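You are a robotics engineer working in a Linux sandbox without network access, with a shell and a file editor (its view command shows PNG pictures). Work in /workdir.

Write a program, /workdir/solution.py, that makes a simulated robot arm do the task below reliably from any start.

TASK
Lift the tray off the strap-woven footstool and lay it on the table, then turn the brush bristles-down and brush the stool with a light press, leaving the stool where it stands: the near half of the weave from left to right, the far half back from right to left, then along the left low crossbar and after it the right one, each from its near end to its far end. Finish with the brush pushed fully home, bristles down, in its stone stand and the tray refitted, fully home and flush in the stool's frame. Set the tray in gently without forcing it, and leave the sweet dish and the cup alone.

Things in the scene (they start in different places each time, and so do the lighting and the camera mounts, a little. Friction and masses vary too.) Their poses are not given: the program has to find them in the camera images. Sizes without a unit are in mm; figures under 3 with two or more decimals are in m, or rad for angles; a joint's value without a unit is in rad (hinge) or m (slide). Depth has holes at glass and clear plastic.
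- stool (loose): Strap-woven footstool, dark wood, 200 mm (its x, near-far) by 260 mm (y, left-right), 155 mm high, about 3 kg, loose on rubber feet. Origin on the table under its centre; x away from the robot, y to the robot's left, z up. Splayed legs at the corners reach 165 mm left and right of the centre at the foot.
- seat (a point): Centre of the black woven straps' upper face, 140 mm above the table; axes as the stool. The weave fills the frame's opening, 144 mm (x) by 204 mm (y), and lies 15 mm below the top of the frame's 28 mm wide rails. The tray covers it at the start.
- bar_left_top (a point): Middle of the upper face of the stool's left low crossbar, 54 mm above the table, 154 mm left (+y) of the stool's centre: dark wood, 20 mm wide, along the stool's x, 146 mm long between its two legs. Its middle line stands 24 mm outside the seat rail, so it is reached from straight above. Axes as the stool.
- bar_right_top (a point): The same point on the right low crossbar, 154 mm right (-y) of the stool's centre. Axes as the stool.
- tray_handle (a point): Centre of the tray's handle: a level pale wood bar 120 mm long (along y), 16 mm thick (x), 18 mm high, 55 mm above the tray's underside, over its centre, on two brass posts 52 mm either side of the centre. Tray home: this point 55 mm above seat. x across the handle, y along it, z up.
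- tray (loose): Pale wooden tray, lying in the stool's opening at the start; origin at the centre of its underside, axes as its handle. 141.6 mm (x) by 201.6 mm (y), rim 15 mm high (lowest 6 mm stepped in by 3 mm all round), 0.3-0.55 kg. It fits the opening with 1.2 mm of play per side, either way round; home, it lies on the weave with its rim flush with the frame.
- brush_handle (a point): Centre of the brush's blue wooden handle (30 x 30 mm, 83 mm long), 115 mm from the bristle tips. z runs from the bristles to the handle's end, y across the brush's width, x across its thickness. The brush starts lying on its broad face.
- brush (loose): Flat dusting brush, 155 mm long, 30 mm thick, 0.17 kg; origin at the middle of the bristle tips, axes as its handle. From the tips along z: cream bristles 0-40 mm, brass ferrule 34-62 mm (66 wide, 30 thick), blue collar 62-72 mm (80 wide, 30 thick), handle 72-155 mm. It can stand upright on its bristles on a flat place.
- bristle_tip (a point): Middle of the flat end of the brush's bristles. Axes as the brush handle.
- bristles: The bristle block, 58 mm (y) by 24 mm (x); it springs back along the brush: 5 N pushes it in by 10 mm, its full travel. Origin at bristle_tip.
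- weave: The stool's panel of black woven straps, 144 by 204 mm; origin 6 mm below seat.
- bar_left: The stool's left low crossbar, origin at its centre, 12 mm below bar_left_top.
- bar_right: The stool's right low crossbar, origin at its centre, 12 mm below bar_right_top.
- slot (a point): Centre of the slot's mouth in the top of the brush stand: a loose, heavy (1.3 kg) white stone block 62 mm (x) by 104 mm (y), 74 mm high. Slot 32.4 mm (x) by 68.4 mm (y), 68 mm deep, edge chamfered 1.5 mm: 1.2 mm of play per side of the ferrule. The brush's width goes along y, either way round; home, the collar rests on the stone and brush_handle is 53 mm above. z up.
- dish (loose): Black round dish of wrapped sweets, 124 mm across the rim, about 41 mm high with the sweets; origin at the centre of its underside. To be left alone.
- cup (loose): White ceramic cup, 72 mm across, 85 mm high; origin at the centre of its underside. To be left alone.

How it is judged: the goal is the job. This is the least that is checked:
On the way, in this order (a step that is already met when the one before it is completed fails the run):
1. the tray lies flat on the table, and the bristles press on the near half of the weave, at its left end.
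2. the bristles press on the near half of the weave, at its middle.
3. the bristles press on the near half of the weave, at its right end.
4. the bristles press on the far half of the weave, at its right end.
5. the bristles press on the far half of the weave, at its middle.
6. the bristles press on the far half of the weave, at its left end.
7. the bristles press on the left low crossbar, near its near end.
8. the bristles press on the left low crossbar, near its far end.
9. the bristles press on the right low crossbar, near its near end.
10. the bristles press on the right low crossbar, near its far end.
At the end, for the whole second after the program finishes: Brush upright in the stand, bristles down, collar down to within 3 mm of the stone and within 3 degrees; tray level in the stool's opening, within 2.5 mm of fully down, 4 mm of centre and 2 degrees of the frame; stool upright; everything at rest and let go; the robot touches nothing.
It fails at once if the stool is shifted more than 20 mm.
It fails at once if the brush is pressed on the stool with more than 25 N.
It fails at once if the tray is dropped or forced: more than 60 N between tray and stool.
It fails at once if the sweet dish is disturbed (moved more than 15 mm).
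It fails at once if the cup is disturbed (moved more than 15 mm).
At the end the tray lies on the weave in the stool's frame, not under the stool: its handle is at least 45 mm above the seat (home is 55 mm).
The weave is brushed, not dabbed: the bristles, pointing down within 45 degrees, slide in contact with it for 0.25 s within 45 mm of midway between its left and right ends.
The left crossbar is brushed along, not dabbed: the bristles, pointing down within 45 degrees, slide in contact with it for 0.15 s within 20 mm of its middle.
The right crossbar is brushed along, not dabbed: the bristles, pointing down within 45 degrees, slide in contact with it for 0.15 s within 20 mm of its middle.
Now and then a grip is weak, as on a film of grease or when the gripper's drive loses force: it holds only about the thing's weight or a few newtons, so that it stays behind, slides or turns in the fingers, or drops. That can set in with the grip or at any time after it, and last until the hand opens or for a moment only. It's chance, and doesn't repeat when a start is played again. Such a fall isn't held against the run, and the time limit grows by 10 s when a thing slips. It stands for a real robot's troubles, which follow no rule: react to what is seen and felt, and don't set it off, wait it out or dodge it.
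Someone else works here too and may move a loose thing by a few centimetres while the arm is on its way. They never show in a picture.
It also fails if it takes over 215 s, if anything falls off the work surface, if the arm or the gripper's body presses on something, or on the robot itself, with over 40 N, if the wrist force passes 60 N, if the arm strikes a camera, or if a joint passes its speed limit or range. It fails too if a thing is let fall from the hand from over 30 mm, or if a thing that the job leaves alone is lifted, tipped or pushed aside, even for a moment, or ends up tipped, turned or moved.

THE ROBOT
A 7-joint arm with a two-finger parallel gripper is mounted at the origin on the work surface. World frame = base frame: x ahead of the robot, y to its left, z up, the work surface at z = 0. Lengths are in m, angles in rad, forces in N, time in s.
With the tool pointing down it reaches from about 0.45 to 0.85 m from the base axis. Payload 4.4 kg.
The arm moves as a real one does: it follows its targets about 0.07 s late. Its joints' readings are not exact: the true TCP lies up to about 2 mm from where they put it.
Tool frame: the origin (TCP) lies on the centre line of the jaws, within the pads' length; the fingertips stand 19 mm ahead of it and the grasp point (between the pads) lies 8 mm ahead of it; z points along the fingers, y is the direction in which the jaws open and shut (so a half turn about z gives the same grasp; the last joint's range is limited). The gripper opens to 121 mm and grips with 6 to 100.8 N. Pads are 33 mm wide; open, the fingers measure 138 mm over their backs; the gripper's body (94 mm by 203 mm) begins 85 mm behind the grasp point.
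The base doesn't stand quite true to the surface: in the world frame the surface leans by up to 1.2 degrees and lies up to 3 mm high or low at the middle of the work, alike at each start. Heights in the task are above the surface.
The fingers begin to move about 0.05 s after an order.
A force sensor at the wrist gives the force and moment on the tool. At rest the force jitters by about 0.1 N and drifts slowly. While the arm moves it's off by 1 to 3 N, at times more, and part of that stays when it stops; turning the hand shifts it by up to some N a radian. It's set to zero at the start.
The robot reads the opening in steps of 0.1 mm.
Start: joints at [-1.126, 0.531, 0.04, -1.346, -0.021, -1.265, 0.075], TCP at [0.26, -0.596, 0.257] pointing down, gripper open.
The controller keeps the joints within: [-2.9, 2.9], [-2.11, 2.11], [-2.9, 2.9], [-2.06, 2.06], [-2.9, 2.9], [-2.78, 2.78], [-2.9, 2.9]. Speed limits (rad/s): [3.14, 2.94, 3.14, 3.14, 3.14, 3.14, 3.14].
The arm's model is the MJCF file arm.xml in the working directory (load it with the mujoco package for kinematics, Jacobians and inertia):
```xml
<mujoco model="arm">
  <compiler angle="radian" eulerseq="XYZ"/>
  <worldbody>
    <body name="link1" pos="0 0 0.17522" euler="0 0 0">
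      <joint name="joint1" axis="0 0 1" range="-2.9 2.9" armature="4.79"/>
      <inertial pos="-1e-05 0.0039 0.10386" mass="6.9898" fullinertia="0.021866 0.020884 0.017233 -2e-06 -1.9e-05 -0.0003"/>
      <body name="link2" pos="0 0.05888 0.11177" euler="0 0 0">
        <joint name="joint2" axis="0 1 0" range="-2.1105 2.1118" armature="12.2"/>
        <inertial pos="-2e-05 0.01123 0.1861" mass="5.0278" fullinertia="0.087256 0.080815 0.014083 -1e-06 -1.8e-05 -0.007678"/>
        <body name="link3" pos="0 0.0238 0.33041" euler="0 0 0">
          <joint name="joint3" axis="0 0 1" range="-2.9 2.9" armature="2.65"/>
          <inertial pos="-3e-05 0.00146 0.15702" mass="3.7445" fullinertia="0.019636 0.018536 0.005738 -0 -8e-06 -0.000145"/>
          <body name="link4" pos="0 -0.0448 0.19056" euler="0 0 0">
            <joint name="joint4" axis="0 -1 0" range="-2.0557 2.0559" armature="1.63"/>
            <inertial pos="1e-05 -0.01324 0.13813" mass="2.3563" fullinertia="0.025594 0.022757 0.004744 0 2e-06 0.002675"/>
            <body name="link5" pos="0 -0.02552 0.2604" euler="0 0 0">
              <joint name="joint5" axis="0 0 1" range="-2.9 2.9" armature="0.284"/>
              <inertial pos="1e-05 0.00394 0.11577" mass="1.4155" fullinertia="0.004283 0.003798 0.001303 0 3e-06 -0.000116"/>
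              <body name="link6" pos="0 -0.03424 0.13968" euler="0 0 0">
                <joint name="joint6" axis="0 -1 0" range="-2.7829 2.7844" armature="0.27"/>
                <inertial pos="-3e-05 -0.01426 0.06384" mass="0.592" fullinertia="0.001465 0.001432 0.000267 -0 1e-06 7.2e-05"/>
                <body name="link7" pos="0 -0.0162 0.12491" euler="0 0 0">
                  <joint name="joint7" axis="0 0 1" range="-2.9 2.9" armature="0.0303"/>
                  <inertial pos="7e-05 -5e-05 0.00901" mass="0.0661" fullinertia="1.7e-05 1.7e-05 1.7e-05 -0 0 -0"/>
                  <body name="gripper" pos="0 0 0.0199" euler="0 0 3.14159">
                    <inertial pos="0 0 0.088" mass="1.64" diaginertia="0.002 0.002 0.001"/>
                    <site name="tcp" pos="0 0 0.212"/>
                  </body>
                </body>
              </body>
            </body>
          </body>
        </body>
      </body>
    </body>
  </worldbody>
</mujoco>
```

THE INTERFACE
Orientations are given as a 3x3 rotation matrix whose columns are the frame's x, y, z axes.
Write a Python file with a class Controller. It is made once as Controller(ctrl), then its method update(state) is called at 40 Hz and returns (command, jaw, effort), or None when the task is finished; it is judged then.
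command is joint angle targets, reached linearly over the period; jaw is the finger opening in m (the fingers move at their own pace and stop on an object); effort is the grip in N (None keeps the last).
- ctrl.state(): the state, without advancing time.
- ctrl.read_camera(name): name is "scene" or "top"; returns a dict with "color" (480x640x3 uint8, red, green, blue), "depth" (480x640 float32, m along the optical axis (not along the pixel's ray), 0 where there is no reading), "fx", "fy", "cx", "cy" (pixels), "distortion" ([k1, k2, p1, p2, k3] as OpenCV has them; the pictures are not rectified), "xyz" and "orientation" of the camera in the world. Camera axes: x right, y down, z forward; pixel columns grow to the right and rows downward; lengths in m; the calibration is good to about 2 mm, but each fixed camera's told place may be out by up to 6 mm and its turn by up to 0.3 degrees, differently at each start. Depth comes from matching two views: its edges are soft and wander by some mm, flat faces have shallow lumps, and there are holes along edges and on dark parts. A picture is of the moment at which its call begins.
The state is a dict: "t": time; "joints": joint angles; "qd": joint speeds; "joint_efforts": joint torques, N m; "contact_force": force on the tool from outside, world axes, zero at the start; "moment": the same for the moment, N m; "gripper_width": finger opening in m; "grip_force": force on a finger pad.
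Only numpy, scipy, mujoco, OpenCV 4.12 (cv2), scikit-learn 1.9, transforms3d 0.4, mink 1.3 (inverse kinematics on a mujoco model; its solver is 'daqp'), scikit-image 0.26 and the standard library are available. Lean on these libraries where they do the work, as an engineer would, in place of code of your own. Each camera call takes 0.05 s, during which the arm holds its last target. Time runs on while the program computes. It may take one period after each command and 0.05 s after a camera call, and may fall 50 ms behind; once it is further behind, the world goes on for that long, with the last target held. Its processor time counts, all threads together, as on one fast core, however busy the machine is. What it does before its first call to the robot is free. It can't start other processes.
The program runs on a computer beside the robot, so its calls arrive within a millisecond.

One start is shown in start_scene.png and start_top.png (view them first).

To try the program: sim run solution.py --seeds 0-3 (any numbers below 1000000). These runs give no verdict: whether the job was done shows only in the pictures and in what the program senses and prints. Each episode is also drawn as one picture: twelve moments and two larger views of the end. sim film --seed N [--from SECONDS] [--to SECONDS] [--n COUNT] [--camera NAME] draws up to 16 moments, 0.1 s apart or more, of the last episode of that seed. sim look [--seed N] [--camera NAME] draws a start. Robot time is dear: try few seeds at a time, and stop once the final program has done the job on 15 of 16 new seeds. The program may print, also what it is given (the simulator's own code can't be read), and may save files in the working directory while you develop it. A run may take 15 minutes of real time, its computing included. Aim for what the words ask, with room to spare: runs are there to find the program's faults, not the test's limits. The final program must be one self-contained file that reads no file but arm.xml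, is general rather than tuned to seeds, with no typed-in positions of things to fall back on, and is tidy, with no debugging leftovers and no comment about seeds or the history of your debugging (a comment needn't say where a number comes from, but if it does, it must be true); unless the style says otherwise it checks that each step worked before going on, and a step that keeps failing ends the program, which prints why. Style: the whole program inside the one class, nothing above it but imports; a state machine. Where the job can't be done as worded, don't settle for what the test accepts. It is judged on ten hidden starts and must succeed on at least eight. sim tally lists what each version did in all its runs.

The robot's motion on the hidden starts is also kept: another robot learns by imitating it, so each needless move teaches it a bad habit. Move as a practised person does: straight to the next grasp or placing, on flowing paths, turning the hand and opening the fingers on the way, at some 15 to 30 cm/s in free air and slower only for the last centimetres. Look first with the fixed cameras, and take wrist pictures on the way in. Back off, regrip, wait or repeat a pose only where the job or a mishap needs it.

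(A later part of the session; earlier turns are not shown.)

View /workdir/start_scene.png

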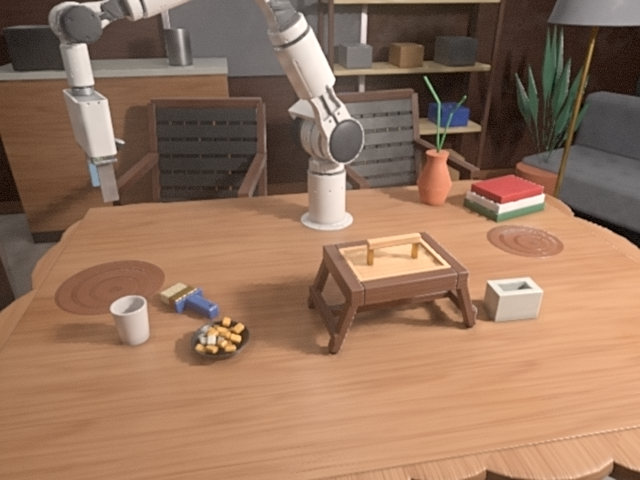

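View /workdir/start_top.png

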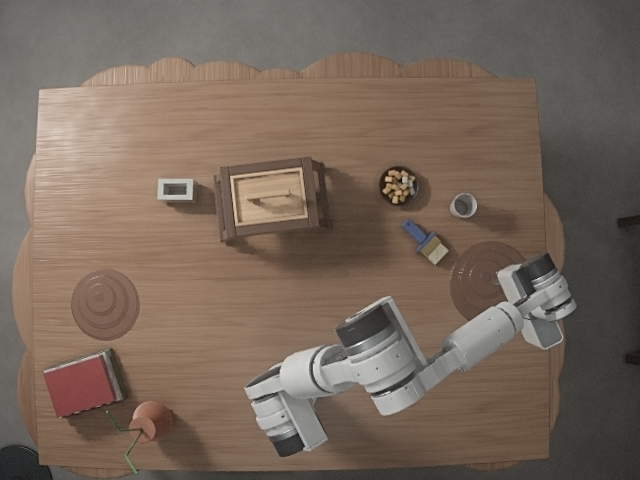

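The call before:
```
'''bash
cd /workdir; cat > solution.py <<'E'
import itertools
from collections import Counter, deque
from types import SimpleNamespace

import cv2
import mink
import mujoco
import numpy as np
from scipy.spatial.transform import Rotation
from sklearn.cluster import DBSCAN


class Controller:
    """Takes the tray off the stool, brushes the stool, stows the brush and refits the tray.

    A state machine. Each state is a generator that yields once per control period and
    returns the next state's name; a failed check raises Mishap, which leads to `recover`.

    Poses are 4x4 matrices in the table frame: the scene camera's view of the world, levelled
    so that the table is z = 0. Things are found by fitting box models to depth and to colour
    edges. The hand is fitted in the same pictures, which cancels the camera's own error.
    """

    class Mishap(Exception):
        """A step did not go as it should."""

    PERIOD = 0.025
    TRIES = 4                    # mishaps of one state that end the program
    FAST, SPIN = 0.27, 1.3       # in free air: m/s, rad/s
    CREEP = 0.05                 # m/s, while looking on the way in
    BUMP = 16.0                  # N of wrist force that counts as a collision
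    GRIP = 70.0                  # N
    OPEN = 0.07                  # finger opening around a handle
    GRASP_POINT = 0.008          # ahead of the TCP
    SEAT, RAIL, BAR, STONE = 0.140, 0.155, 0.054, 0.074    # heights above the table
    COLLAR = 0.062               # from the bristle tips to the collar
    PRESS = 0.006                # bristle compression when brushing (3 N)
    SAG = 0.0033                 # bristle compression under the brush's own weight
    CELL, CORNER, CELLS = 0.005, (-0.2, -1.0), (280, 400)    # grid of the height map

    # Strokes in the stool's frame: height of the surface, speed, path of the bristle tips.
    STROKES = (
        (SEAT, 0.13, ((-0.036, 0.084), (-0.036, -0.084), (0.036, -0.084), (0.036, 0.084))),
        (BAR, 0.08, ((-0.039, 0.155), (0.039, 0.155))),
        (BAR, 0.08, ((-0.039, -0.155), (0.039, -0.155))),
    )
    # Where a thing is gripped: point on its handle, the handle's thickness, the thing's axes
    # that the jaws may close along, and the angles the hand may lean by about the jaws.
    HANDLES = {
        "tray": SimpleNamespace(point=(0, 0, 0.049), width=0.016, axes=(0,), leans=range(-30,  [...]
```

        return (np.linalg.norm(offset[:2, 3]) < 0.006 and abs(offset[2, 3]) < 0.004
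                and self.tilt(offset) < 0.06 and abs(offset[1, 0]) < 0.06)

    def tray_on_table(self):
        return abs(self.pose["tray"][2, 3]) < 0.004 and self.tilt(self.pose["tray"]) < 0.04

    def gripped_from_end(self, grip):
        return grip[2, 2] < -0.96 and abs(grip[1, 1]) > 0.9

    def closest_twin(self, pose):
        """Of a pose and its half turn, the one nearer the held thing's present heading."""
        alike = (self.aim() @ self.grip)[:3, 1] @ pose[:3, 1] >= 0
        return pose if alike else pose @ self.frame(rotvec=(0, 0, np.pi))

    def headroom(self, height):
        """How far the hand must rise for the held brush's tips to be at a height."""
        return height - (self.aim() @ self.grip)[2, 3]

    def free_spot(self):
        """Chooses the nearest clear place for the tray that the scene camera can see."""
        heights = self.height_map(ignore="tray", spread=0.035)
        stool, steps = self.pose["stool"], np.arange(-0.45, 0.46, 0.015)
        outline = self.models["tray"].edges[::6]
        camera = SimpleNamespace(pose=self.camera_pose)
        for offset in sorted(itertools.product(steps, steps), key=lambda step: np.hypot(*step)):
            spot = stool @ self.frame((*offset, 0))
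            if (np.hypot(*offset) > 0.2 and 0.5 < np.hypot(*spot[:2, 3]) < 0.82
                    and np.linalg.norm(spot[:3, 3] - self.brush_spot) > 0.28
                    and self.heights_at(heights, self.apply(spot, outline)).max() == 0
                    and not self.hidden(camera, "stool", stool, self.apply(spot, outline)).any()):
                self.tray_spot = spot
                return spot
        raise self.Mishap("there is no free place for the tray")

    def grasp(self, name, axis, side, lean):
        """A tool pose in the thing's frame, with the jaws along one of the thing's axes."""
        pose = self.frame(self.HANDLES[name].point)
        jaws, fingers = side * np.eye(3)[axis], np.array([0, 0, -1])
        pose[:3, :3] = np.c_[np.cross(jaws, fingers), jaws, fingers]
        return pose @ self.frame(rotvec=(0, lean, 0)) @ self.frame((0, 0, -self.GRASP_POINT))

    def plan_grasp(self, name):
        """The most upright grasp that is clear of other things and within reach."""
        thing, handle, options = self.pose[name], self.HANDLES[name], []
        for axis, side, lean in itertools.product(handle.axes, (1, -1), np.radians(handle.leans)):
            grasp = self.grasp(name, axis, side, lean)
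            tilt = np.pi - self.tilt(thing @ grasp)
            turn = self.gap(thing @ grasp, self.aim())[1]
            if tilt < 1.15:
                options.append((tilt ** 2 + 0.8 * lean ** 2 + 0.03 * turn + 0.1 * (axis != handle.axes[0]),
                                tilt, grasp))
        heights, points = self.height_map(ignore=name), self.hand_points(self.OPEN)
        margins = np.where(points[:, 2] > -0.07, 0.004, 0.01)
        for _, tilt, grasp in sorted(options, key=lambda option: option[0]):
            back = max(0, self.lift_needed(heights, thing @ grasp, points, margins)) / np.cos(tilt)
            grasp = grasp @ self.frame((0, 0, -back))
            hover = thing @ grasp @ self.frame((0, 0, -0.075))
            if back > 0.014 or max(self.lift_needed(heights, pose, points, margins - 0.001)
                                   for pose in (thing @ grasp, hover)) > 0:
                continue
            joints = self.roll_out(self.command.q, self.aim(), hover, thing @ grasp)
            yield
            if joints is None:
                continue
            grip = np.linalg.inv(grasp)
            if name == "tray" or self.gripped_from_end(grip):
                return grasp
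            if (yield from self.plan_standing(joints, thing @ grasp, grip)) is not None:
                return grasp
        raise self.Mishap(f"the {name}'s handle cannot be reached")

    def plan_standing(self, joints, hand, grip):
        """A pose in which to stand the brush, on the table or the weave, whichever is nearer."""
        spots = [self.brush_spot]
        if self.tray_on_table():
            spots.append(self.home("tray")[:3, 3])
        spots.sort(key=lambda spot: np.linalg.norm((spot - hand[:3, 3])[:2]))
        heights, points = self.height_map(ignore="brush"), self.hand_points(self.OPEN)
        width = (hand @ grip)[:3, 1]
        heading = np.arctan2(-width[0], width[1])
        for spot, turn in itertools.product(spots, sorted(range(-150, 181, 30), key=abs)):
            upright = self.frame(spot, (0, 0, heading + np.radians(turn)))
            place = upright @ np.linalg.inv(grip)
            if self.lift_needed(heights, place, points, 0.015) > 0:
                continue
            regrips = (upright @ self.grasp("brush", 1, side, 0) for side in (1, -1))
            regrip = min(regrips, key=lambda pose: self.gap(pose, place)[1])
            reached = self.roll_out(joints, hand, place, regrip)
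            yield
            if reached is not None:
                return upright
        return None

    def hand_pose_for(self, pose):
        """The hand pose that puts the held thing at a pose, the easier way round."""
        options = []
        for half_turn in (0, np.pi):
            hand = pose @ self.frame(rotvec=(0, 0, half_turn)) @ np.linalg.inv(self.grip)
            options.append((self.gap(hand, self.aim())[1], hand))
        options.sort(key=lambda option: option[0])
        if options[0][0] < 0.5:
            return options[0][1]
        costs = []
        for turn, hand in options:
            joints = self.roll_out(self.command.q, self.aim(), hand)
            costs.append(np.inf if joints is None else turn + 0.6 * abs(joints[6]))
            yield
        if min(costs) == np.inf:
            raise self.Mishap(f"the place for the {self.held} is out of reach")
        return options[np.argmin(costs)][1]

    # ------------------------------------------------------------------ obstacles

    def cells(self, points):
        index = np.clip((points[..., :2] - self.CORNER) / self.CELL, 0, np.subtract(self.CELLS, 1)).astype(int)
        return index[..., 0], index[..., 1]

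    def heights_at(self, heights, points):
        return heights[self.cells(points)]

    def map_clutter(self, views):
        """Maps what stands on the table besides the known things: the dish, the cup, ornaments."""
        self.clutter[:] = 0
        for view in views:
            points = self.unexplained(view, list(self.pose))
            points = points[(points[:, 2] < 0.15) & (np.hypot(*points[:, :2].T) < 1.0)]
            points = points[DBSCAN(0.012, min_samples=7).fit_predict(points) >= 0]
            np.maximum.at(self.clutter, self.cells(points), points[:, 2] + 0.005)
        self.clutter = cv2.dilate(self.clutter, np.ones((3, 3)))

    def unexplained(self, view, names):
        """Points above the table that belong to none of the named things."""
        points = self.cloud(view)[0]
        points = points[(points[:, 2] > 0.018) & (points[:, 2] < 0.25) & (points[:, 0] > 0.1)]
        for name in names:
            local = self.apply(np.linalg.inv(self.pose[name]), points)
            points = points[self.box_distance(self.bulks[name].boxes, local).min(1) > 0.02]
        return points

    def height_map(self, ignore, spread=CELL):
        heights = self.clutter.copy()
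        for name, pose in self.pose.items():
            if name not in (ignore, self.held, "hand"):
                points = self.apply(pose, np.vstack([self.bulks[name].edges, self.bulks[name].faces]))
                np.maximum.at(heights, self.cells(points), points[:, 2].astype(np.float32))
        return cv2.dilate(heights, np.ones((2 * round(spread / self.CELL) + 1,) * 2))

    def hand_points(self, opening):
        hand = self.opened(self.bulks["hand"], opening)
        return np.vstack([hand.edges, hand.faces])

    def lift_needed(self, heights, pose, points, margin):
        points = self.apply(pose, points)
        return (self.heights_at(heights, points) + margin - points[:, 2]).max()

    # ------------------------------------------------------------------ motion

    def tcp(self, joints):
        self.scratch.update(np.array(joints))
        return self.scratch.get_transform_frame_to_world("tcp", "site").as_matrix()

    def hand(self):
        return np.linalg.inv(self.base) @ self.tcp(self.sensed["joints"])

    def aim(self):
        return np.linalg.inv(self.base) @ self.goal

    def travel(self, target, lead=0.0, margin=0.03):
        """Moves through free air on the shortest of a family of arches that clears everything."""
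        start, heights = self.aim(), self.height_map(ignore=None, spread=0.015)
        points = self.hand_points(self.HANDLES[self.held].width if self.held else self.jaw)
        if self.held:
            points = np.vstack([points, self.apply(self.grip, self.bulks[self.held].edges[::3])])
        along = (1 - np.cos(np.linspace(0, np.pi, 25))) / 2
        lift = np.array([self.lift_needed(heights, self.between(start, target, s), points, margin) for s in along])
        lift -= np.maximum(max(lift[0], 0) * (1 - along) ** 4, max(lift[-1], 0) * along ** 4)
        distance, best = self.gap(start, target)[0], (np.inf, None)
        for rise, fall in itertools.product((0.35, 0.6, 1, 2), repeat=2):
            shape = along ** rise * (1 - along) ** fall
            scale = max(0, (lift[2:-2] / shape[2:-2]).max())
            climb = along * (target[2, 3] - start[2, 3]) + scale * shape
            length = np.hypot(np.diff(along) * distance, np.diff(climb)).sum()
            if length < best[0]:
                best = (length, (scale, rise, fall))
        yield from self.go(target, self.FAST, ramp=0.5, lead=lead, arch=best[1])

    def go(self, target, speed, ramp=0.3, lead=0.0, arch=(0, 1, 1)):
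        """Moves to a pose, handing over to what follows `lead` seconds before arriving."""
        leg = self.start(target, speed, ramp, arch)
        while len(leg) * self.PERIOD > lead:
            yield

    def start(self, target, speed, ramp=0.3, arch=(0, 1, 1)):
        """Adds a move. It is kept as the shift and turn still to go in each coming period."""
        target = self.base @ target
        shift = target[:3, 3] - self.goal[:3, 3]
        turn = Rotation.from_matrix(target[:3, :3] @ self.goal[:3, :3].T).as_rotvec()
        along = (1 - np.cos(np.linspace(0, np.pi, 120))) / 2
        path = np.outer(1 - along, np.r_[shift, turn])
        path[:, 2] -= arch[0] * along ** arch[1] * (1 - along) ** arch[2]
        steps = np.diff(path, axis=0)
        times = np.r_[0, np.maximum(np.linalg.norm(steps[:, :3], axis=1) / speed,
                                    np.linalg.norm(steps[:, 3:], axis=1) / self.SPIN).cumsum()]
        clock = np.linspace(0, times[-1], int(np.ceil(times[-1] / self.PERIOD)) + 2)[1:]
        ticks = np.column_stack([np.interp(clock, times, column) for column in path.T])
        window = np.hanning(round(ramp / self.PERIOD) + 2)[1:-1]
        ticks = np.vstack([np.tile(path[0], (len(window) - 1, 1)), ticks, np.zeros((len(window) - 1, 6))])
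        leg = deque(np.column_stack([np.convolve(column, window / window.sum(), "valid") for column in ticks.T]))
        leg.appendleft(path[0])
        self.legs.append(leg)
        self.goal = target
        return leg

    def setpoint(self):
        pose = self.goal.copy()
        for leg in reversed(self.legs):
            pose[:3, 3] -= leg[0][:3]
            pose[:3, :3] = cv2.Rodrigues(-leg[0][3:])[0] @ pose[:3, :3]
        return pose

    def halt(self):
        self.goal, self.legs, self.stalled = self.tcp(self.command.q), [], 0

    def pause(self, seconds):
        for _ in range(round(seconds / self.PERIOD)):
            yield

    def next_joints(self):
        """Advances the moves by one period, or waits for the joints where they fall behind."""
        if not self.stalled:
            for leg in self.legs:
                leg.popleft()
            self.legs = [leg for leg in self.legs if leg]
        error = self.solve(self.command, self.setpoint(), self.PERIOD / 2)
        self.stalled = self.stalled + 1 if error > 0.004 else 0
        return self.command.q.copy()

    def solve(self, configuration, pose, step):
        """Two steps of inverse kinematics towards a pose; returns the error that is left."""
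        self.tcp_task.set_target(mink.SE3.from_matrix(pose))
        for _ in range(2):
            velocity = mink.solve_ik(configuration, [self.tcp_task, self.elbow_task], step, "daqp",
                                     damping=1e-5, limits=self.limits)
            configuration.integrate_inplace(velocity, step)
        return np.linalg.norm(self.tcp_task.compute_error(configuration) * (1, 1, 1, 0.2, 0.2, 0.2))

    def roll_out(self, joints, *poses):
        """The joints after moving through poses, or None if that comes near the arm's limits."""
        self.scratch.update(joints.copy())
        for start, end in zip(poses, poses[1:]):
            distance, angle = self.gap(start, end)
            for s in np.linspace(0, 1, 2 + int(max(distance / 0.08, angle / 0.2)))[1:]:
                error = self.solve(self.scratch, self.base @ self.between(start, end, s), 0.15)
                q = abs(self.scratch.q)
                if error > 0.005 or not 0.2 < q[3] < 2.02 or q[4] > 2.7 or q[5] > 2.1 or q[6] > 2.75:
                    return None
        return self.scratch.q.copy()

    # ------------------------------------------------------------------ keeping track of things

    def look_on_the_way(self, target):
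        """Looks while creeping to a pose, once the move before has died away."""
        self.start(target, self.CREEP)
        while len(self.legs) > 1:
            yield
        yield
        return (yield from self.look())

    def look(self):
        """Takes a scene picture and ties the arm's frame to the hand as it is seen there."""
        state = self.ctrl.state()
        view = self.picture("scene")
        self.models["hand"] = self.opened(self.shut_hand, state["gripper_width"])
        expected = np.linalg.inv(self.base) @ self.tcp(state["joints"])
        if self.held:
            self.pose[self.held] = expected @ self.grip
        seen, quality = self.refine([view], "hand", expected, (0.005,) * 3 + (1e-4,) * 3)
        self.pose["hand"] = expected
        if quality > 0.55:
            self.pose["hand"] = self.frame((seen - expected)[:3, 3]) @ expected
            self.base = self.base @ self.frame((expected - seen)[:3, 3])
        yield
        return view

    def check_grip(self, view, trust=False):
        """Measures how the held thing sits in the fingers, and notes whether it has slipped."""
        name, hand = self.held, self.pose["hand"]
        jaws = abs(self.grip[1, :3]) > 0.7
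        leeway = np.r_[np.where(jaws, 1e-4, 0.01), np.where(jaws, 0.1, 1e-4)]
        pivot = self.frame((0, 0, self.GRASP_POINT))
        slides = np.arange(-0.032, 0.033, 0.008)
        moves = self.lattice(x=slides[2:-2], z=slides, ry=np.radians(range(-40, 41, 8)))
        guess = self.likeliest(view, name, hand @ self.grip, hand @ pivot @ moves @ np.linalg.inv(pivot) @ self.grip)
        yield
        seen, quality = self.refine([view], name, guess, leeway)
        if quality < 0.65:
            self.halt()
            moves = self.lattice(x=slides, z=slides, ry=np.radians(range(-130, 131, 6)))
            guess = self.likeliest(view, name, seen, hand @ pivot @ moves @ np.linalg.inv(pivot) @ self.grip)
            seen, quality = self.refine([view], name, guess, leeway)
        if quality < 0.5:
            raise self.Mishap(f"the {name} is not seen in the hand")
        distance, angle = self.gap(seen, hand @ self.grip)
        if distance > 0.007 or angle > 0.07:
            print(f"{self.sensed['t']:.1f} s, {self.state}: the {name} has slipped in the fingers")
            self.slipped = True
        if not trust or distance > 0.004:
            self.grip = np.linalg.inv(hand) @ seen
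        self.pose[name] = hand @ self.grip
        yield

    def follow(self, view, name):
        """Measures anew a thing that stands on the table and may have been pushed along it."""
        old = self.pose[name]
        riders = [rider for rider, holder in (("tray", "stool"), ("brush", "stand"))
                  if holder == name and self.is_home(rider)]
        steps = np.arange(-0.06, 0.061, 0.01)
        moves = self.lattice(x=steps, y=steps, rz=np.radians((-16, -8, 0, 8, 16)))
        centre = self.frame(self.apply(old, self.models[name].boxes.mean((0, 2))))
        guess = self.likeliest(view, name, old, centre @ moves @ np.linalg.inv(centre) @ old)
        for reaches in ((6, 4, 3), (3, 2, 2)):
            yield
            for rider in riders:
                self.pose[rider] = guess @ np.linalg.inv(self.pose[name]) @ self.pose[rider]
            self.pose[name] = guess
            guess, quality = self.refine([view], name, guess, self.resting(guess), reaches)
        self.pose[name] = guess
        if quality < 0.55:
            self.pose[name] = old
            raise self.Mishap(f"the {name} is not where it was")

    def follow_loose(self, view, name):
        """Measures anew the tray or the brush, wherever it rests."""
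        holder = "stool" if name == "tray" else "stand"
        if self.is_home(name):
            yield from self.follow(view, holder)
            self.pose[name] = self.refine([view], name, self.pose[name], self.resting(self.pose[name]), (2, 2))[0]
        elif np.allclose(self.settled(name, self.pose[name]), self.pose[name], atol=0.002) and self.pose[name][2, 3] < 0.02:
            yield from self.follow(view, name)
        else:
            yield from self.find([view, self.picture("top")], name)

    def confirm_home(self, view, name):
        home = self.home(name)
        self.pose[name], quality = self.refine([view], name, home, (1e-3, 1e-3, 0.01, 0.05, 0.05, 0.02))
        if quality < 0.6 or not self.is_home(name):
            raise self.Mishap(f"the {name} is not home")
        yield

    def find(self, views, name):
        """Finds the tray or the brush in any attitude, as after a fall."""
        last = self.pose.pop(name, None)
        turns = np.radians(range(0, 360, 15))
        if name == "brush":
            spots = [spot for view in views for spot in self.clumps(view, 0.0, 0.32, blue=True)]
            attitudes = self.lattice(rz=turns, ry=np.radians(range(0, 136, 15))) @ self.frame()
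            attitudes = (attitudes[:, None] @ self.lattice(rz=turns[:12:2])).reshape(-1, 4, 4)
            guesses = [self.frame(spot - (0, 0, 0.008)) @ attitudes @ self.frame((0, 0, -0.1)) for spot in spots]
        else:
            steps = np.arange(-0.12, 0.121, 0.012)
            level = self.frame((*last[:2, 3], 0), (0, 0, np.arctan2(last[1, 0], last[0, 0])))
            guesses = [level @ self.lattice(x=steps, y=steps, z=(0, self.SEAT + 0.01), rz=np.radians(range(-36, 37, 12)))]
            points = np.vstack([self.unexplained(view, self.pose) for view in views])
            points = points[self.heights_at(self.clutter, points) == 0]
            points = points[np.linalg.norm(points[:, :2] - last[:2, 3], axis=1) < 0.25]
            if len(points):
                leans = np.radians(range(-75, 76, 15))
                guesses.append(self.frame(np.median(points, axis=0)) @ self.lattice(rx=leans, ry=leans, rz=turns[:12]))
        if last is not None:
            self.pose[name] = last
            guesses.append(last[None])
        if not guesses:
            raise self.Mishap(f"the {name} is not to be seen")
        guesses, fits = np.concatenate(guesses), []
        nudges = self.lattice(x=(-0.008, 0, 0.008), y=(-0.008, 0, 0.008), z=(-0.008, 0, 0.008))
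        for guess in guesses[np.argsort(-self.score(views, name, guesses, 0.02))[:6]]:
            guess = (guess @ nudges)[self.score(views, name, guess @ nudges).argmax()]
            fits.append(self.refine(views, name, guess, self.FREE, (6, 4, 4, 3, 2))[0])
        pose = fits[self.score(views, name, np.array(fits)).argmax()]
        pose, quality = self.refine(views, name, pose, self.FREE, (3, 2, 2))
        if quality < 0.6:
            raise self.Mishap(f"the {name} is not to be seen")
        level = self.settled(name, pose)
        if level is not pose:
            pose = self.refine(views[:1], name, level, self.resting(level), (3, 2, 2))[0]
        self.pose[name] = pose
        yield

    def settled(self, name, pose):
        """The pose made exactly flat if it is nearly flat on the table, else the same pose."""
        axis = np.argmax(abs(pose[2, :3]))
        up = pose[:3, axis] * np.sign(pose[2, axis])
        centre = self.frame(self.apply(pose, self.models[name].boxes.mean((0, 2))))
        level = centre @ self.frame(rotvec=np.cross(up, (0, 0, 1))) @ np.linalg.inv(centre) @ pose
        height = self.apply(level, self.models[name].edges)[:, 2].min()
        if up[2] < np.cos(0.06) or abs(height) > 0.005:
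            return pose
        return self.raised(level, -height - (self.SAG if name == "brush" and axis == 2 else 0))

    def resting(self, pose):
        """Leeway of a thing that can only slide and turn on a level surface."""
        up = abs(pose[2, :3]) > 0.7
        return np.r_[np.where(up, 1e-5, 0.02), np.where(up, 0.2, 1e-5)]

    def search(self, view, name, spots):
        """The upright pose near one of the spots that fits best, its x axis away from the robot."""
        if not spots:
            raise self.Mishap(f"the {name} is not to be seen")
        steps = np.arange(-0.016, 0.017, 0.008)
        moves = self.lattice(x=steps, y=steps, rz=np.radians(range(-84, 90, 12)))
        guesses = np.concatenate([self.frame((*spot[:2], 0)) @ moves for spot in spots])
        return guesses[self.score([view], name, guesses).argmax()]

    def likeliest(self, view, name, expected, guesses):
        """The expected pose, unless one of the guesses fits clearly better."""
        guesses = np.concatenate([expected[None], guesses])
        scores = self.score([view], name, guesses)
        scores[0] += 0.06
        return guesses[scores.argmax()]

    # ------------------------------------------------------------------ pictures

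    def picture(self, camera):
        raw = self.ctrl.read_camera(camera)
        lens = np.array([[raw["fx"], 0, raw["cx"]], [0, raw["fy"], raw["cy"]], [0, 0, 1]])
        if camera not in self.rectifiers:
            self.rectifiers[camera] = cv2.initUndistortRectifyMap(
                lens, np.array(raw["distortion"]), None, lens, raw["depth"].shape[::-1], cv2.CV_32FC1)
        colour = cv2.remap(raw["color"], *self.rectifiers[camera], cv2.INTER_LINEAR).astype(np.float32)
        told = self.frame(raw["xyz"])
        told[:3, :3] = raw["orientation"]
        view = SimpleNamespace(
            camera=camera, pose=self.levellers[camera] @ told, focal=lens.diagonal()[:2], centre=lens[:2, 2],
            colour=colour, blue=colour[..., 2] > 1.2 * colour[..., 0] + 6,
            depth=cv2.remap(raw["depth"], *self.rectifiers[camera], cv2.INTER_NEAREST))
        if camera == "scene":
            self.camera_pose = view.pose
        return view

    def move_camera(self, view, correction):
        self.levellers[view.camera] = correction @ self.levellers[view.camera]
        view.pose = correction @ view.pose

    def cloud(self, view, stride=2):
        rows, cols = np.multiply(np.nonzero(view.depth[::stride, ::stride]), stride)
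        rays = np.c_[(np.c_[cols, rows] - view.centre) / view.focal, np.ones(len(rows))]
        return self.apply(view.pose, rays * view.depth[rows, cols, None]), view.blue[rows, cols]

    def fit_table(self, view):
        points = self.cloud(view, 3)[0]
        points = points[(points[:, 0] > 0.3) & (np.hypot(*points[:, :2].T) < 0.9) & (abs(points[:, 1]) < 0.5)]
        basis, plane = np.c_[points[:, :2], np.ones(len(points))], np.zeros(3)
        for band in (0.03, 0.015, 0.01, 0.01):
            flat = abs(points[:, 2] - basis @ plane) < band
            plane = np.linalg.lstsq(basis[flat], points[flat, 2], rcond=None)[0]
        return self.frame((0, 0, plane[2]), (plane[1], -plane[0], 0))

    def clumps(self, view, low, high, blue=False):
        """Centres of the clumps of points between two heights, within the arm's reach."""
        points, is_blue = self.cloud(view)
        radius = np.hypot(*points[:, :2].T)
        points = points[(points[:, 2] > low) & (points[:, 2] < high) & (points[:, 0] > 0.15)
                        & (radius > 0.3) & (radius < 0.95) & (is_blue == blue)]
        if not len(points):
            return []
        labels = DBSCAN(0.015, min_samples=5).fit_predict(points)
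        return [points[labels == label].mean(0) for label in range(labels.max() + 1)
                if np.sum(labels == label) >= 15]

    @staticmethod
    def project(view, points):
        """Pixel coordinates of points in the camera's frame, and their index into a picture."""
        pixels = points[..., :2] / points[..., 2:] * view.focal + view.centre
        index = np.clip(pixels + 0.5, 0, np.subtract(view.depth.shape[::-1], 1)).astype(int)
        return pixels, (index[..., 1], index[..., 0])

    # ------------------------------------------------------------------ model fitting

    def make_model(self, boxes_mm, step=0.008):
        """Samples the outer edges and faces of a union of boxes."""
        boxes = np.reshape(boxes_mm, (-1, 3, 2)) / 1000

        def spread(limits, pitch, inset):
            inset = min(inset, np.ptp(limits) / 2)
            return np.linspace(limits[0] + inset, limits[1] - inset, int((np.ptp(limits) - 2 * inset) / pitch) + 1)

        edges, faces = [], []
        for number, box in enumerate(boxes):
            for axis, unit in enumerate(np.eye(3)):
                parts = [([spread(box[k], step / 2, 0.003) if k == axis else box[k] for k in range(3)], unit, edges)]
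                for side, sign in enumerate((-1, 1)):
                    sheet = [[box[k, side]] if k == axis else spread(box[k], step, 0.006) for k in range(3)]
                    parts.append((sheet, sign * unit, faces))
                for grid, direction, samples in parts:
                    points = np.array(list(itertools.product(*grid)))
                    outside = (self.box_distance(np.delete(boxes, number, 0), points) > 2e-4).all(1)
                    samples += [(*point, *direction, number) for point in points[outside]]
        edges, faces = np.array(edges), np.array(faces)
        share = np.sqrt(np.bincount(faces[:, 6].astype(int)))[faces[:, 6].astype(int)] ** -1.0
        probes = np.random.default_rng(0).choice(len(faces), min(len(faces), 160), False, share / share.sum())
        return SimpleNamespace(boxes=boxes, edges=edges[:, :3], tangents=edges[:, 3:6], edge_box=edges[:, 6],
                               faces=faces[:, :3], normals=faces[:, 3:6], face_box=faces[:, 6], probes=probes)

    @staticmethod
    def opened(hand, opening):
        """The model of the hand with its fingers apart."""
        hand = SimpleNamespace(**vars(hand))
        shifts = np.zeros((len(hand.boxes), 3))
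        shifts[:2, 1] = opening / 2, -opening / 2
        hand.boxes = hand.boxes + shifts[:, :, None]
        hand.edges = hand.edges + shifts[hand.edge_box.astype(int)]
        hand.faces = hand.faces + shifts[hand.face_box.astype(int)]
        return hand

    @staticmethod
    def box_distance(boxes, points):
        """Distance of each point from each box along the worst axis; negative inside."""
        points = points[:, None]
        return np.maximum(boxes[:, :, 0] - points, points - boxes[:, :, 1]).max(2)

    def hidden(self, view, name, pose, points, skin=0.006):
        """Which points a thing at a pose hides from the camera."""
        inverse, boxes = np.linalg.inv(pose), self.models[name].boxes
        start = self.apply(inverse, points).T[:, :, None]
        ray = self.apply(inverse, view.pose[:3, 3])[:, None, None] - start + 1e-9
        low = (boxes[:, :, 0].T[:, None] + 1e-4 - start) / ray
        high = (boxes[:, :, 1].T[:, None] - 1e-4 - start) / ray
        enter, leave = np.minimum(low, high).max(0), np.maximum(low, high).min(0)
        return ((enter < leave) & (leave > skin)).any(1)

    def in_sight(self, view, name, pose, points):
        points = self.apply(pose, points)
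        seen = self.apply(np.linalg.inv(view.pose), points)
        depth = view.depth[self.project(view, seen)[1]]
        clear = ((depth == 0) | (depth > seen[:, 2] - 0.03)) & ~self.hidden(view, name, pose, points, 0.001)
        for other, place in self.pose.items():
            if other != name and self.gap(place, pose)[0] < 0.3:
                clear[clear] = ~self.hidden(view, other, place, points[clear])
        return clear

    def score(self, views, name, poses, tolerance=0.012):
        """How well each pose explains the depth: seeing through a face counts against it."""
        model, total = self.models[name], 0
        blue = (model.face_box[model.probes] < 2) & (name == "brush")
        for view in views:
            local = np.linalg.inv(view.pose) @ poses
            turn = local[:, :3, :3].transpose(0, 2, 1)
            points = model.faces[model.probes] @ turn + local[:, None, :3, 3]
            facing = (turn @ local[:, :3, 3:])[..., 0] @ model.normals[model.probes].T < -0.15 * points[..., 2]
            index = self.project(view, points)[1]
            depth = view.depth[index]
            gap = (depth - points[..., 2]) / tolerance
            value = np.maximum(1 - gap ** 2, np.where(gap > 0, -1.5, 0))
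            value = np.where(view.blue[index] == blue, value, np.minimum(value, 0))
            total = total + (value * facing * (depth > 0)).sum(1) / facing.sum(1)
        return total / len(views)

    def refine(self, views, name, guess, leeway, reaches=(5, 3, 2, 2)):
        """Gauss-Newton fit to depth and colour edges; returns the pose and the share that agrees.

        Edges are sought within `reaches` pixels. They get a range of their own, the seventh
        unknown, so that rounded corners do not pass for distance.
        """
        model, pose, slack = self.models[name], guess, 0.0
        prior = np.diag(np.r_[leeway, 0.02] ** -2.0)
        masks = [(self.in_sight(view, name, pose, model.edges), self.in_sight(view, name, pose, model.faces))
                 for view in views]
        if sum(edges.sum() for edges, _ in masks) < 40:
            return guess, 0.0
        for reach in reaches:
            terms = []
            for view, (edges, faces) in zip(views, masks):
                local = np.linalg.inv(view.pose) @ pose
                terms.append(self.face_terms(view, local, model.faces[faces], model.normals[faces]))
                if edges.any():
                    terms.append(self.edge_terms(view, local, model.edges[edges], model.tangents[edges], reach, slack))
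            rows, errors, agree = (np.concatenate(part) for part in zip(*terms))
            drift = np.linalg.inv(guess) @ pose
            drift = np.r_[drift[:3, 3], cv2.Rodrigues(drift[:3, :3])[0].ravel(), slack]
            step = np.linalg.solve(rows.T @ rows + prior, rows.T @ errors - prior @ drift)
            pose, slack = pose @ self.frame(step[:3], step[3:6]), slack + step[6]
        return pose, agree.mean()

    def face_terms(self, view, local, points, normals):
        seen = self.apply(local, points)
        depth = view.depth[self.project(view, seen)[1]]
        slant = np.sum(normals @ local[:3, :3].T * seen, axis=1) / seen[:, 2]
        use = (depth > 0) & (slant < -0.25)
        points, normals, slant, gap = points[use], normals[use], slant[use], (depth - seen[:, 2])[use]
        noise = 0.003 * np.maximum(seen[use, 2], 0.8)
        weight = 1 / (3 * noise * np.hypot(1, gap / (2 * noise)) * np.hypot(1, 0.4 / slant))
        weight *= abs(gap) < 0.03
        rows = np.c_[normals, np.cross(points, normals), np.zeros(len(gap))] / slant[:, None]
        return rows * weight[:, None], gap * weight, abs(gap) < 2.5 * noise

    def edge_terms(self, view, local, points, tangents, reach, slack):
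        sight = local[:3, 3] / np.linalg.norm(local[:3, 3])
        seen = self.apply(local, points) + slack * sight
        across = np.cross(seen, tangents @ local[:3, :3].T)
        across /= np.linalg.norm(across[:, :2], axis=1, keepdims=True)
        offsets = np.arange(-reach - 1, reach + 1.01, 0.5)
        lines = (self.project(view, seen)[0][:, None] + offsets[:, None] * across[:, None, :2]).astype(np.float32)
        profile = cv2.remap(view.colour, lines[..., 0], lines[..., 1], cv2.INTER_LINEAR)
        slope = np.linalg.norm(profile[:, 2:] - profile[:, :-2], axis=2)
        peaks = (slope[:, 1:-1] >= slope[:, :-2]) & (slope[:, 1:-1] > slope[:, 2:])
        merit = peaks * slope[:, 1:-1] * np.exp(-(offsets[2:-2] / reach) ** 2)
        best, each = merit.argmax(1), np.arange(len(points))
        before, peak, after = (slope[each, best + k] for k in range(3))
        found = merit[each, best] > 5
        shift = found * (offsets[2:-2][best] + 0.25 * (before - after) / np.minimum(before - 2 * peak + after, -1e-3))
        weight = found * np.minimum(peak / 25, 1) / np.hypot(1, shift / (0.35 * reach))
        gain = across * view.focal.mean() / seen[:, 2:]
        turned = gain @ local[:3, :3]
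        rows = np.c_[turned, np.cross(points, turned), gain @ sight]
        return rows * weight[:, None], shift * weight, found & (abs(shift) < 1)

    # ------------------------------------------------------------------ poses

    @staticmethod
    def frame(xyz=(0, 0, 0), rotvec=(0, 0, 0)):
        pose = np.eye(4)
        pose[:3, :3], pose[:3, 3] = cv2.Rodrigues(np.array(rotvec, float))[0], xyz
        return pose

    @staticmethod
    def lattice(x=(0,), y=(0,), z=(0,), rz=(0,), ry=(0,), rx=(0,)):
        """All poses that combine the given shifts and turns."""
        grid = np.stack(np.meshgrid(x, y, z, rz, ry, rx), axis=-1).reshape(-1, 6)
        poses = np.tile(np.eye(4), (len(grid), 1, 1))
        poses[:, :3, :3], poses[:, :3, 3] = Rotation.from_euler("ZYX", grid[:, 3:]).as_matrix(), grid[:, :3]
        return poses

    @staticmethod
    def apply(pose, points):
        return np.asarray(points) @ pose[:3, :3].T + pose[:3, 3]

    @staticmethod
    def tilt(pose):
        return np.arccos(np.clip(pose[2, 2], -1, 1))

    @staticmethod
    def gap(first, second):
        """Distance and angle between two poses."""
        cosine = (np.sum(first[:3, :3] * second[:3, :3]) - 1) / 2
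        return np.linalg.norm(first[:3, 3] - second[:3, 3]), np.arccos(np.clip(cosine, -1, 1))

    def raised(self, pose, height):
        return self.frame((0, 0, height)) @ pose

    def between(self, first, second, share):
        turn = cv2.Rodrigues(second[:3, :3] @ first[:3, :3].T)[0].ravel()
        pose = self.frame(rotvec=share * turn) @ first
        pose[:3, 3] = first[:3, 3] + share * (second[:3, 3] - first[:3, 3])
        return pose
E
cd dev; cat > off.py <<'E'
import sys,os,time;sys.path.insert(0,'/workdir');os.chdir('/workdir')
from u import *
from solution import Controller
from t1 import overlay,sheet
np.set_printoptions(precision=1,suppress=True,linewidth=200)
class C:
    def __init__(s,d): s.d=d;s.i=0
    def read_camera(s,n): return s.d[n][s.i] if isinstance(s.d[n],list) else s.d[n]
    def state(s): return s.d['st']
def run(g):
    try:
        while 1: next(g)
    except StopIteration as e: return e.value
def surveyed(k,i=0):
    d=load(k);c=C(d);c.i=i;V=Controller(c);V.sensed=d['st'];V.command.update(d['st']['joints']);V.goal=V.tcp(d['st']['joints'])
    t=time.process_time();r=run(V.survey());return V,r,time.process_time()-t
yw=lambda T,ax=0:np.degrees(np.arctan2(T[1,ax],T[0,ax]))
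if __name__=='__main__':
  ims=[]
  for k in range(12):
    for i in (0,1):
        V,r,t=surveyed(k,i)
        print(k,r,'%.2f'%t,*[f"{n} {V.pose[n][:3,3]*1e3} {yw(V.pose[n],2*(n=='brush')):.1f}" for n in('stool','stand','brush')])
    t=time.process_time();sp=V.free_spot();t1=time.process_time();g=run(V.plan_grasp('brush'));T=V.pose['brush']@g
    print('    spot',sp[:3,3]*1e3,'%.3f'%(t1-t),'tilt %.0f'%(180-np.degrees(V.tilt(T))),'xaz %.0f'%yw(T),T[:3,3]*1e3,'%.3f'%(time.process_time()-t1))
    ims.append(cv2.applyColorMap(np.clip(V.height_map(None)[::-1,::-1]*1200,0,255).astype('u1'),cv2.COLORMAP_TURBO))
  sheet(ims,4,'dev/a.png')
E
OMP_NUM_THREADS=1 python off.py
```

View /workdir/dev/a.png

```text
0 take_tray 1.26 stool [550.6 -23.9  -0. ] -13.9 stand [ 633.5 -324.8   -0. ] -15.0 brush [ 354.3 -425.2   13.2] 28.6
0 take_tray 0.64 stool [550.8 -23.9  -0. ] -14.0 stand [ 633.3 -324.7   -0. ] -15.0 brush [ 354.8 -425.    13.4] 28.6
    spot [769.1 -78.3  -0. ] 0.036 tilt 22 xaz -153 [ 465.6 -363.    30.4] 0.037
1 take_tray 0.57 stool [547.8  45.8  -0. ] 12.6 stand [603.6 330.7  -0. ] -2.9 brush [ 358.8 -473.8   15. ] 42.9
1 take_tray 0.65 stool [547.9  45.9  -0. ] 12.5 stand [603.7 330.8  -0. ] -3.0 brush [ 358.2 -473.9   15. ] 42.9
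    spot [767.5  94.7  -0. ] 0.036 tilt 40 xaz 43 [ 454.1 -384.7   29.2] 0.036
2 take_tray 0.56 stool [563.5  25.   -0. ] -6.4 stand [ 618.5 -328.1    0. ] 15.4 brush [ 330.1 -425.3   13.7] 35.5
2 take_tray 0.35 stool [563.8  25.3  -0. ] -6.3 stand [ 618.5 -328.1   -0. ] 15.6 brush [ 330.4 -425.5   13.8] 35.8
    spot [787.4   0.4  -0. ] 0.036 tilt 13 xaz -145 [ 429.3 -352.5   28.8] 0.037
3 take_tray 0.37 stool [530.4 -18.4  -0. ] -12.0 stand [ 636.1 -316.5   -0. ] 6.4 brush [ 340.1 -435.2   15. ] 32.7
3 take_tray 0.48 stool [530.4 -18.3  -0. ] -11.9 stand [ 636.  -316.5   -0. ] 6.4 brush [ 340.3 -435.3   15. ] 32.9
    spot [750.5 -64.8  -0. ] 0.036 tilt 40 xaz 33 [ 450.2 -364.2   29.2] 0.036
4 take_tray 0.67 stool [526.9 -27.4  -0. ] 2.4 stand [607.7 318.1   0. ] 20.6 brush [ 371.8 -469.6   15. ] 43.6
4 take_tray 0.54 stool [526.7 -27.5  -0. ] 2.5 stand [607.4 318.3   0. ] 20.6 brush [ 371.  -469.9   13.8] 43.6
    spot [751.5 -17.8  -0. ] 0.035 tilt 31 xaz -139 [ 464.5 -379.2   31.2] 0.034
5 take_tray 0.62 stool [564.7   0.7  -0. ] -12.1 stand [604.5 328.8  -0. ] -6.4 brush [ 374.3 -445.5   15. ] 42.6
5 take_tray 0.35 stool [564.8   0.6  -0. ] -12.2 stand [604.7 328.6  -0. ] -5.8 brush [ 374.6 -445.7   15. ] 42.8
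    spot [784.7 -46.8  -0. ] 0.036 tilt 40 xaz 43 [ 470.7 -356.9   29.2] 0.035
6 take_tray 0.37 stool [541.  -18.2   0. ] -3.0 stand [ 598.  -337.4    0. ] 12.3 brush [ 361.4 -470.9   15.8] 51.6
6 take_tray 0.35 stool [541.4 -20.   -0. ] -3.5 stand [ 598.2 -337.4    0. ] 12.1 brush [ 361.7 -472.6   15.3] 52.9
    spot [766.  -33.8  -0. ] 0.036 tilt 22 xaz -129 [ 436.9 -370.6   30.8] 0.036
7 take_tray 0.82 stool [549.5  42.3  -0. ] -8.1 stand [597.8 315.8  -0. ] 1.7 brush [ 372.4 -447.3   15.3] 37.1
7 take_tray 0.55 stool [550.   40.5  -0. ] -8.6 stand [598.1 315.8  -0. ] 2.0 brush [ 372.7 -448.3   15.2] 36.8
    spot [772.5   7.   -0. ] 0.036 tilt 31 xaz -146 [ 475.8 -368.9   32.2] 0.035
8 take_tray 0.59 stool [539.5  47.7  -0. ] 8.4 stand [600.6 298.9  -0. ] -3.4 brush [ 334.  -451.3   15. ] 35.9
8 take_tray 0.36 stool [539.6  47.9   0. ] 8.3 stand [600.4 299.1  -0. ] -3.4 brush [ 334.9 -452.9    8.9] 36.6
Traceback (most recent call last):
  File "/workdir/dev/off.py", line 24, in <module>
    t=time.process_time();sp=V.free_spot();t1=time.process_time();g=run(V.plan_grasp('brush'));T=V.pose['brush']@g
                                                                    ~~~^^^^^^^^^^^^^^^^^^^^^^^
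  File "/workdir/dev/off.py", line 12, in run
    while 1: next(g)
             ~~~~^^^
  File "/workdir/solution.py", line 555, in plan_grasp
    raise self.Mishap(f"the {name}'s handle cannot be reached")
solution.Controller.Mishap: the brush's handle cannot be reached
```

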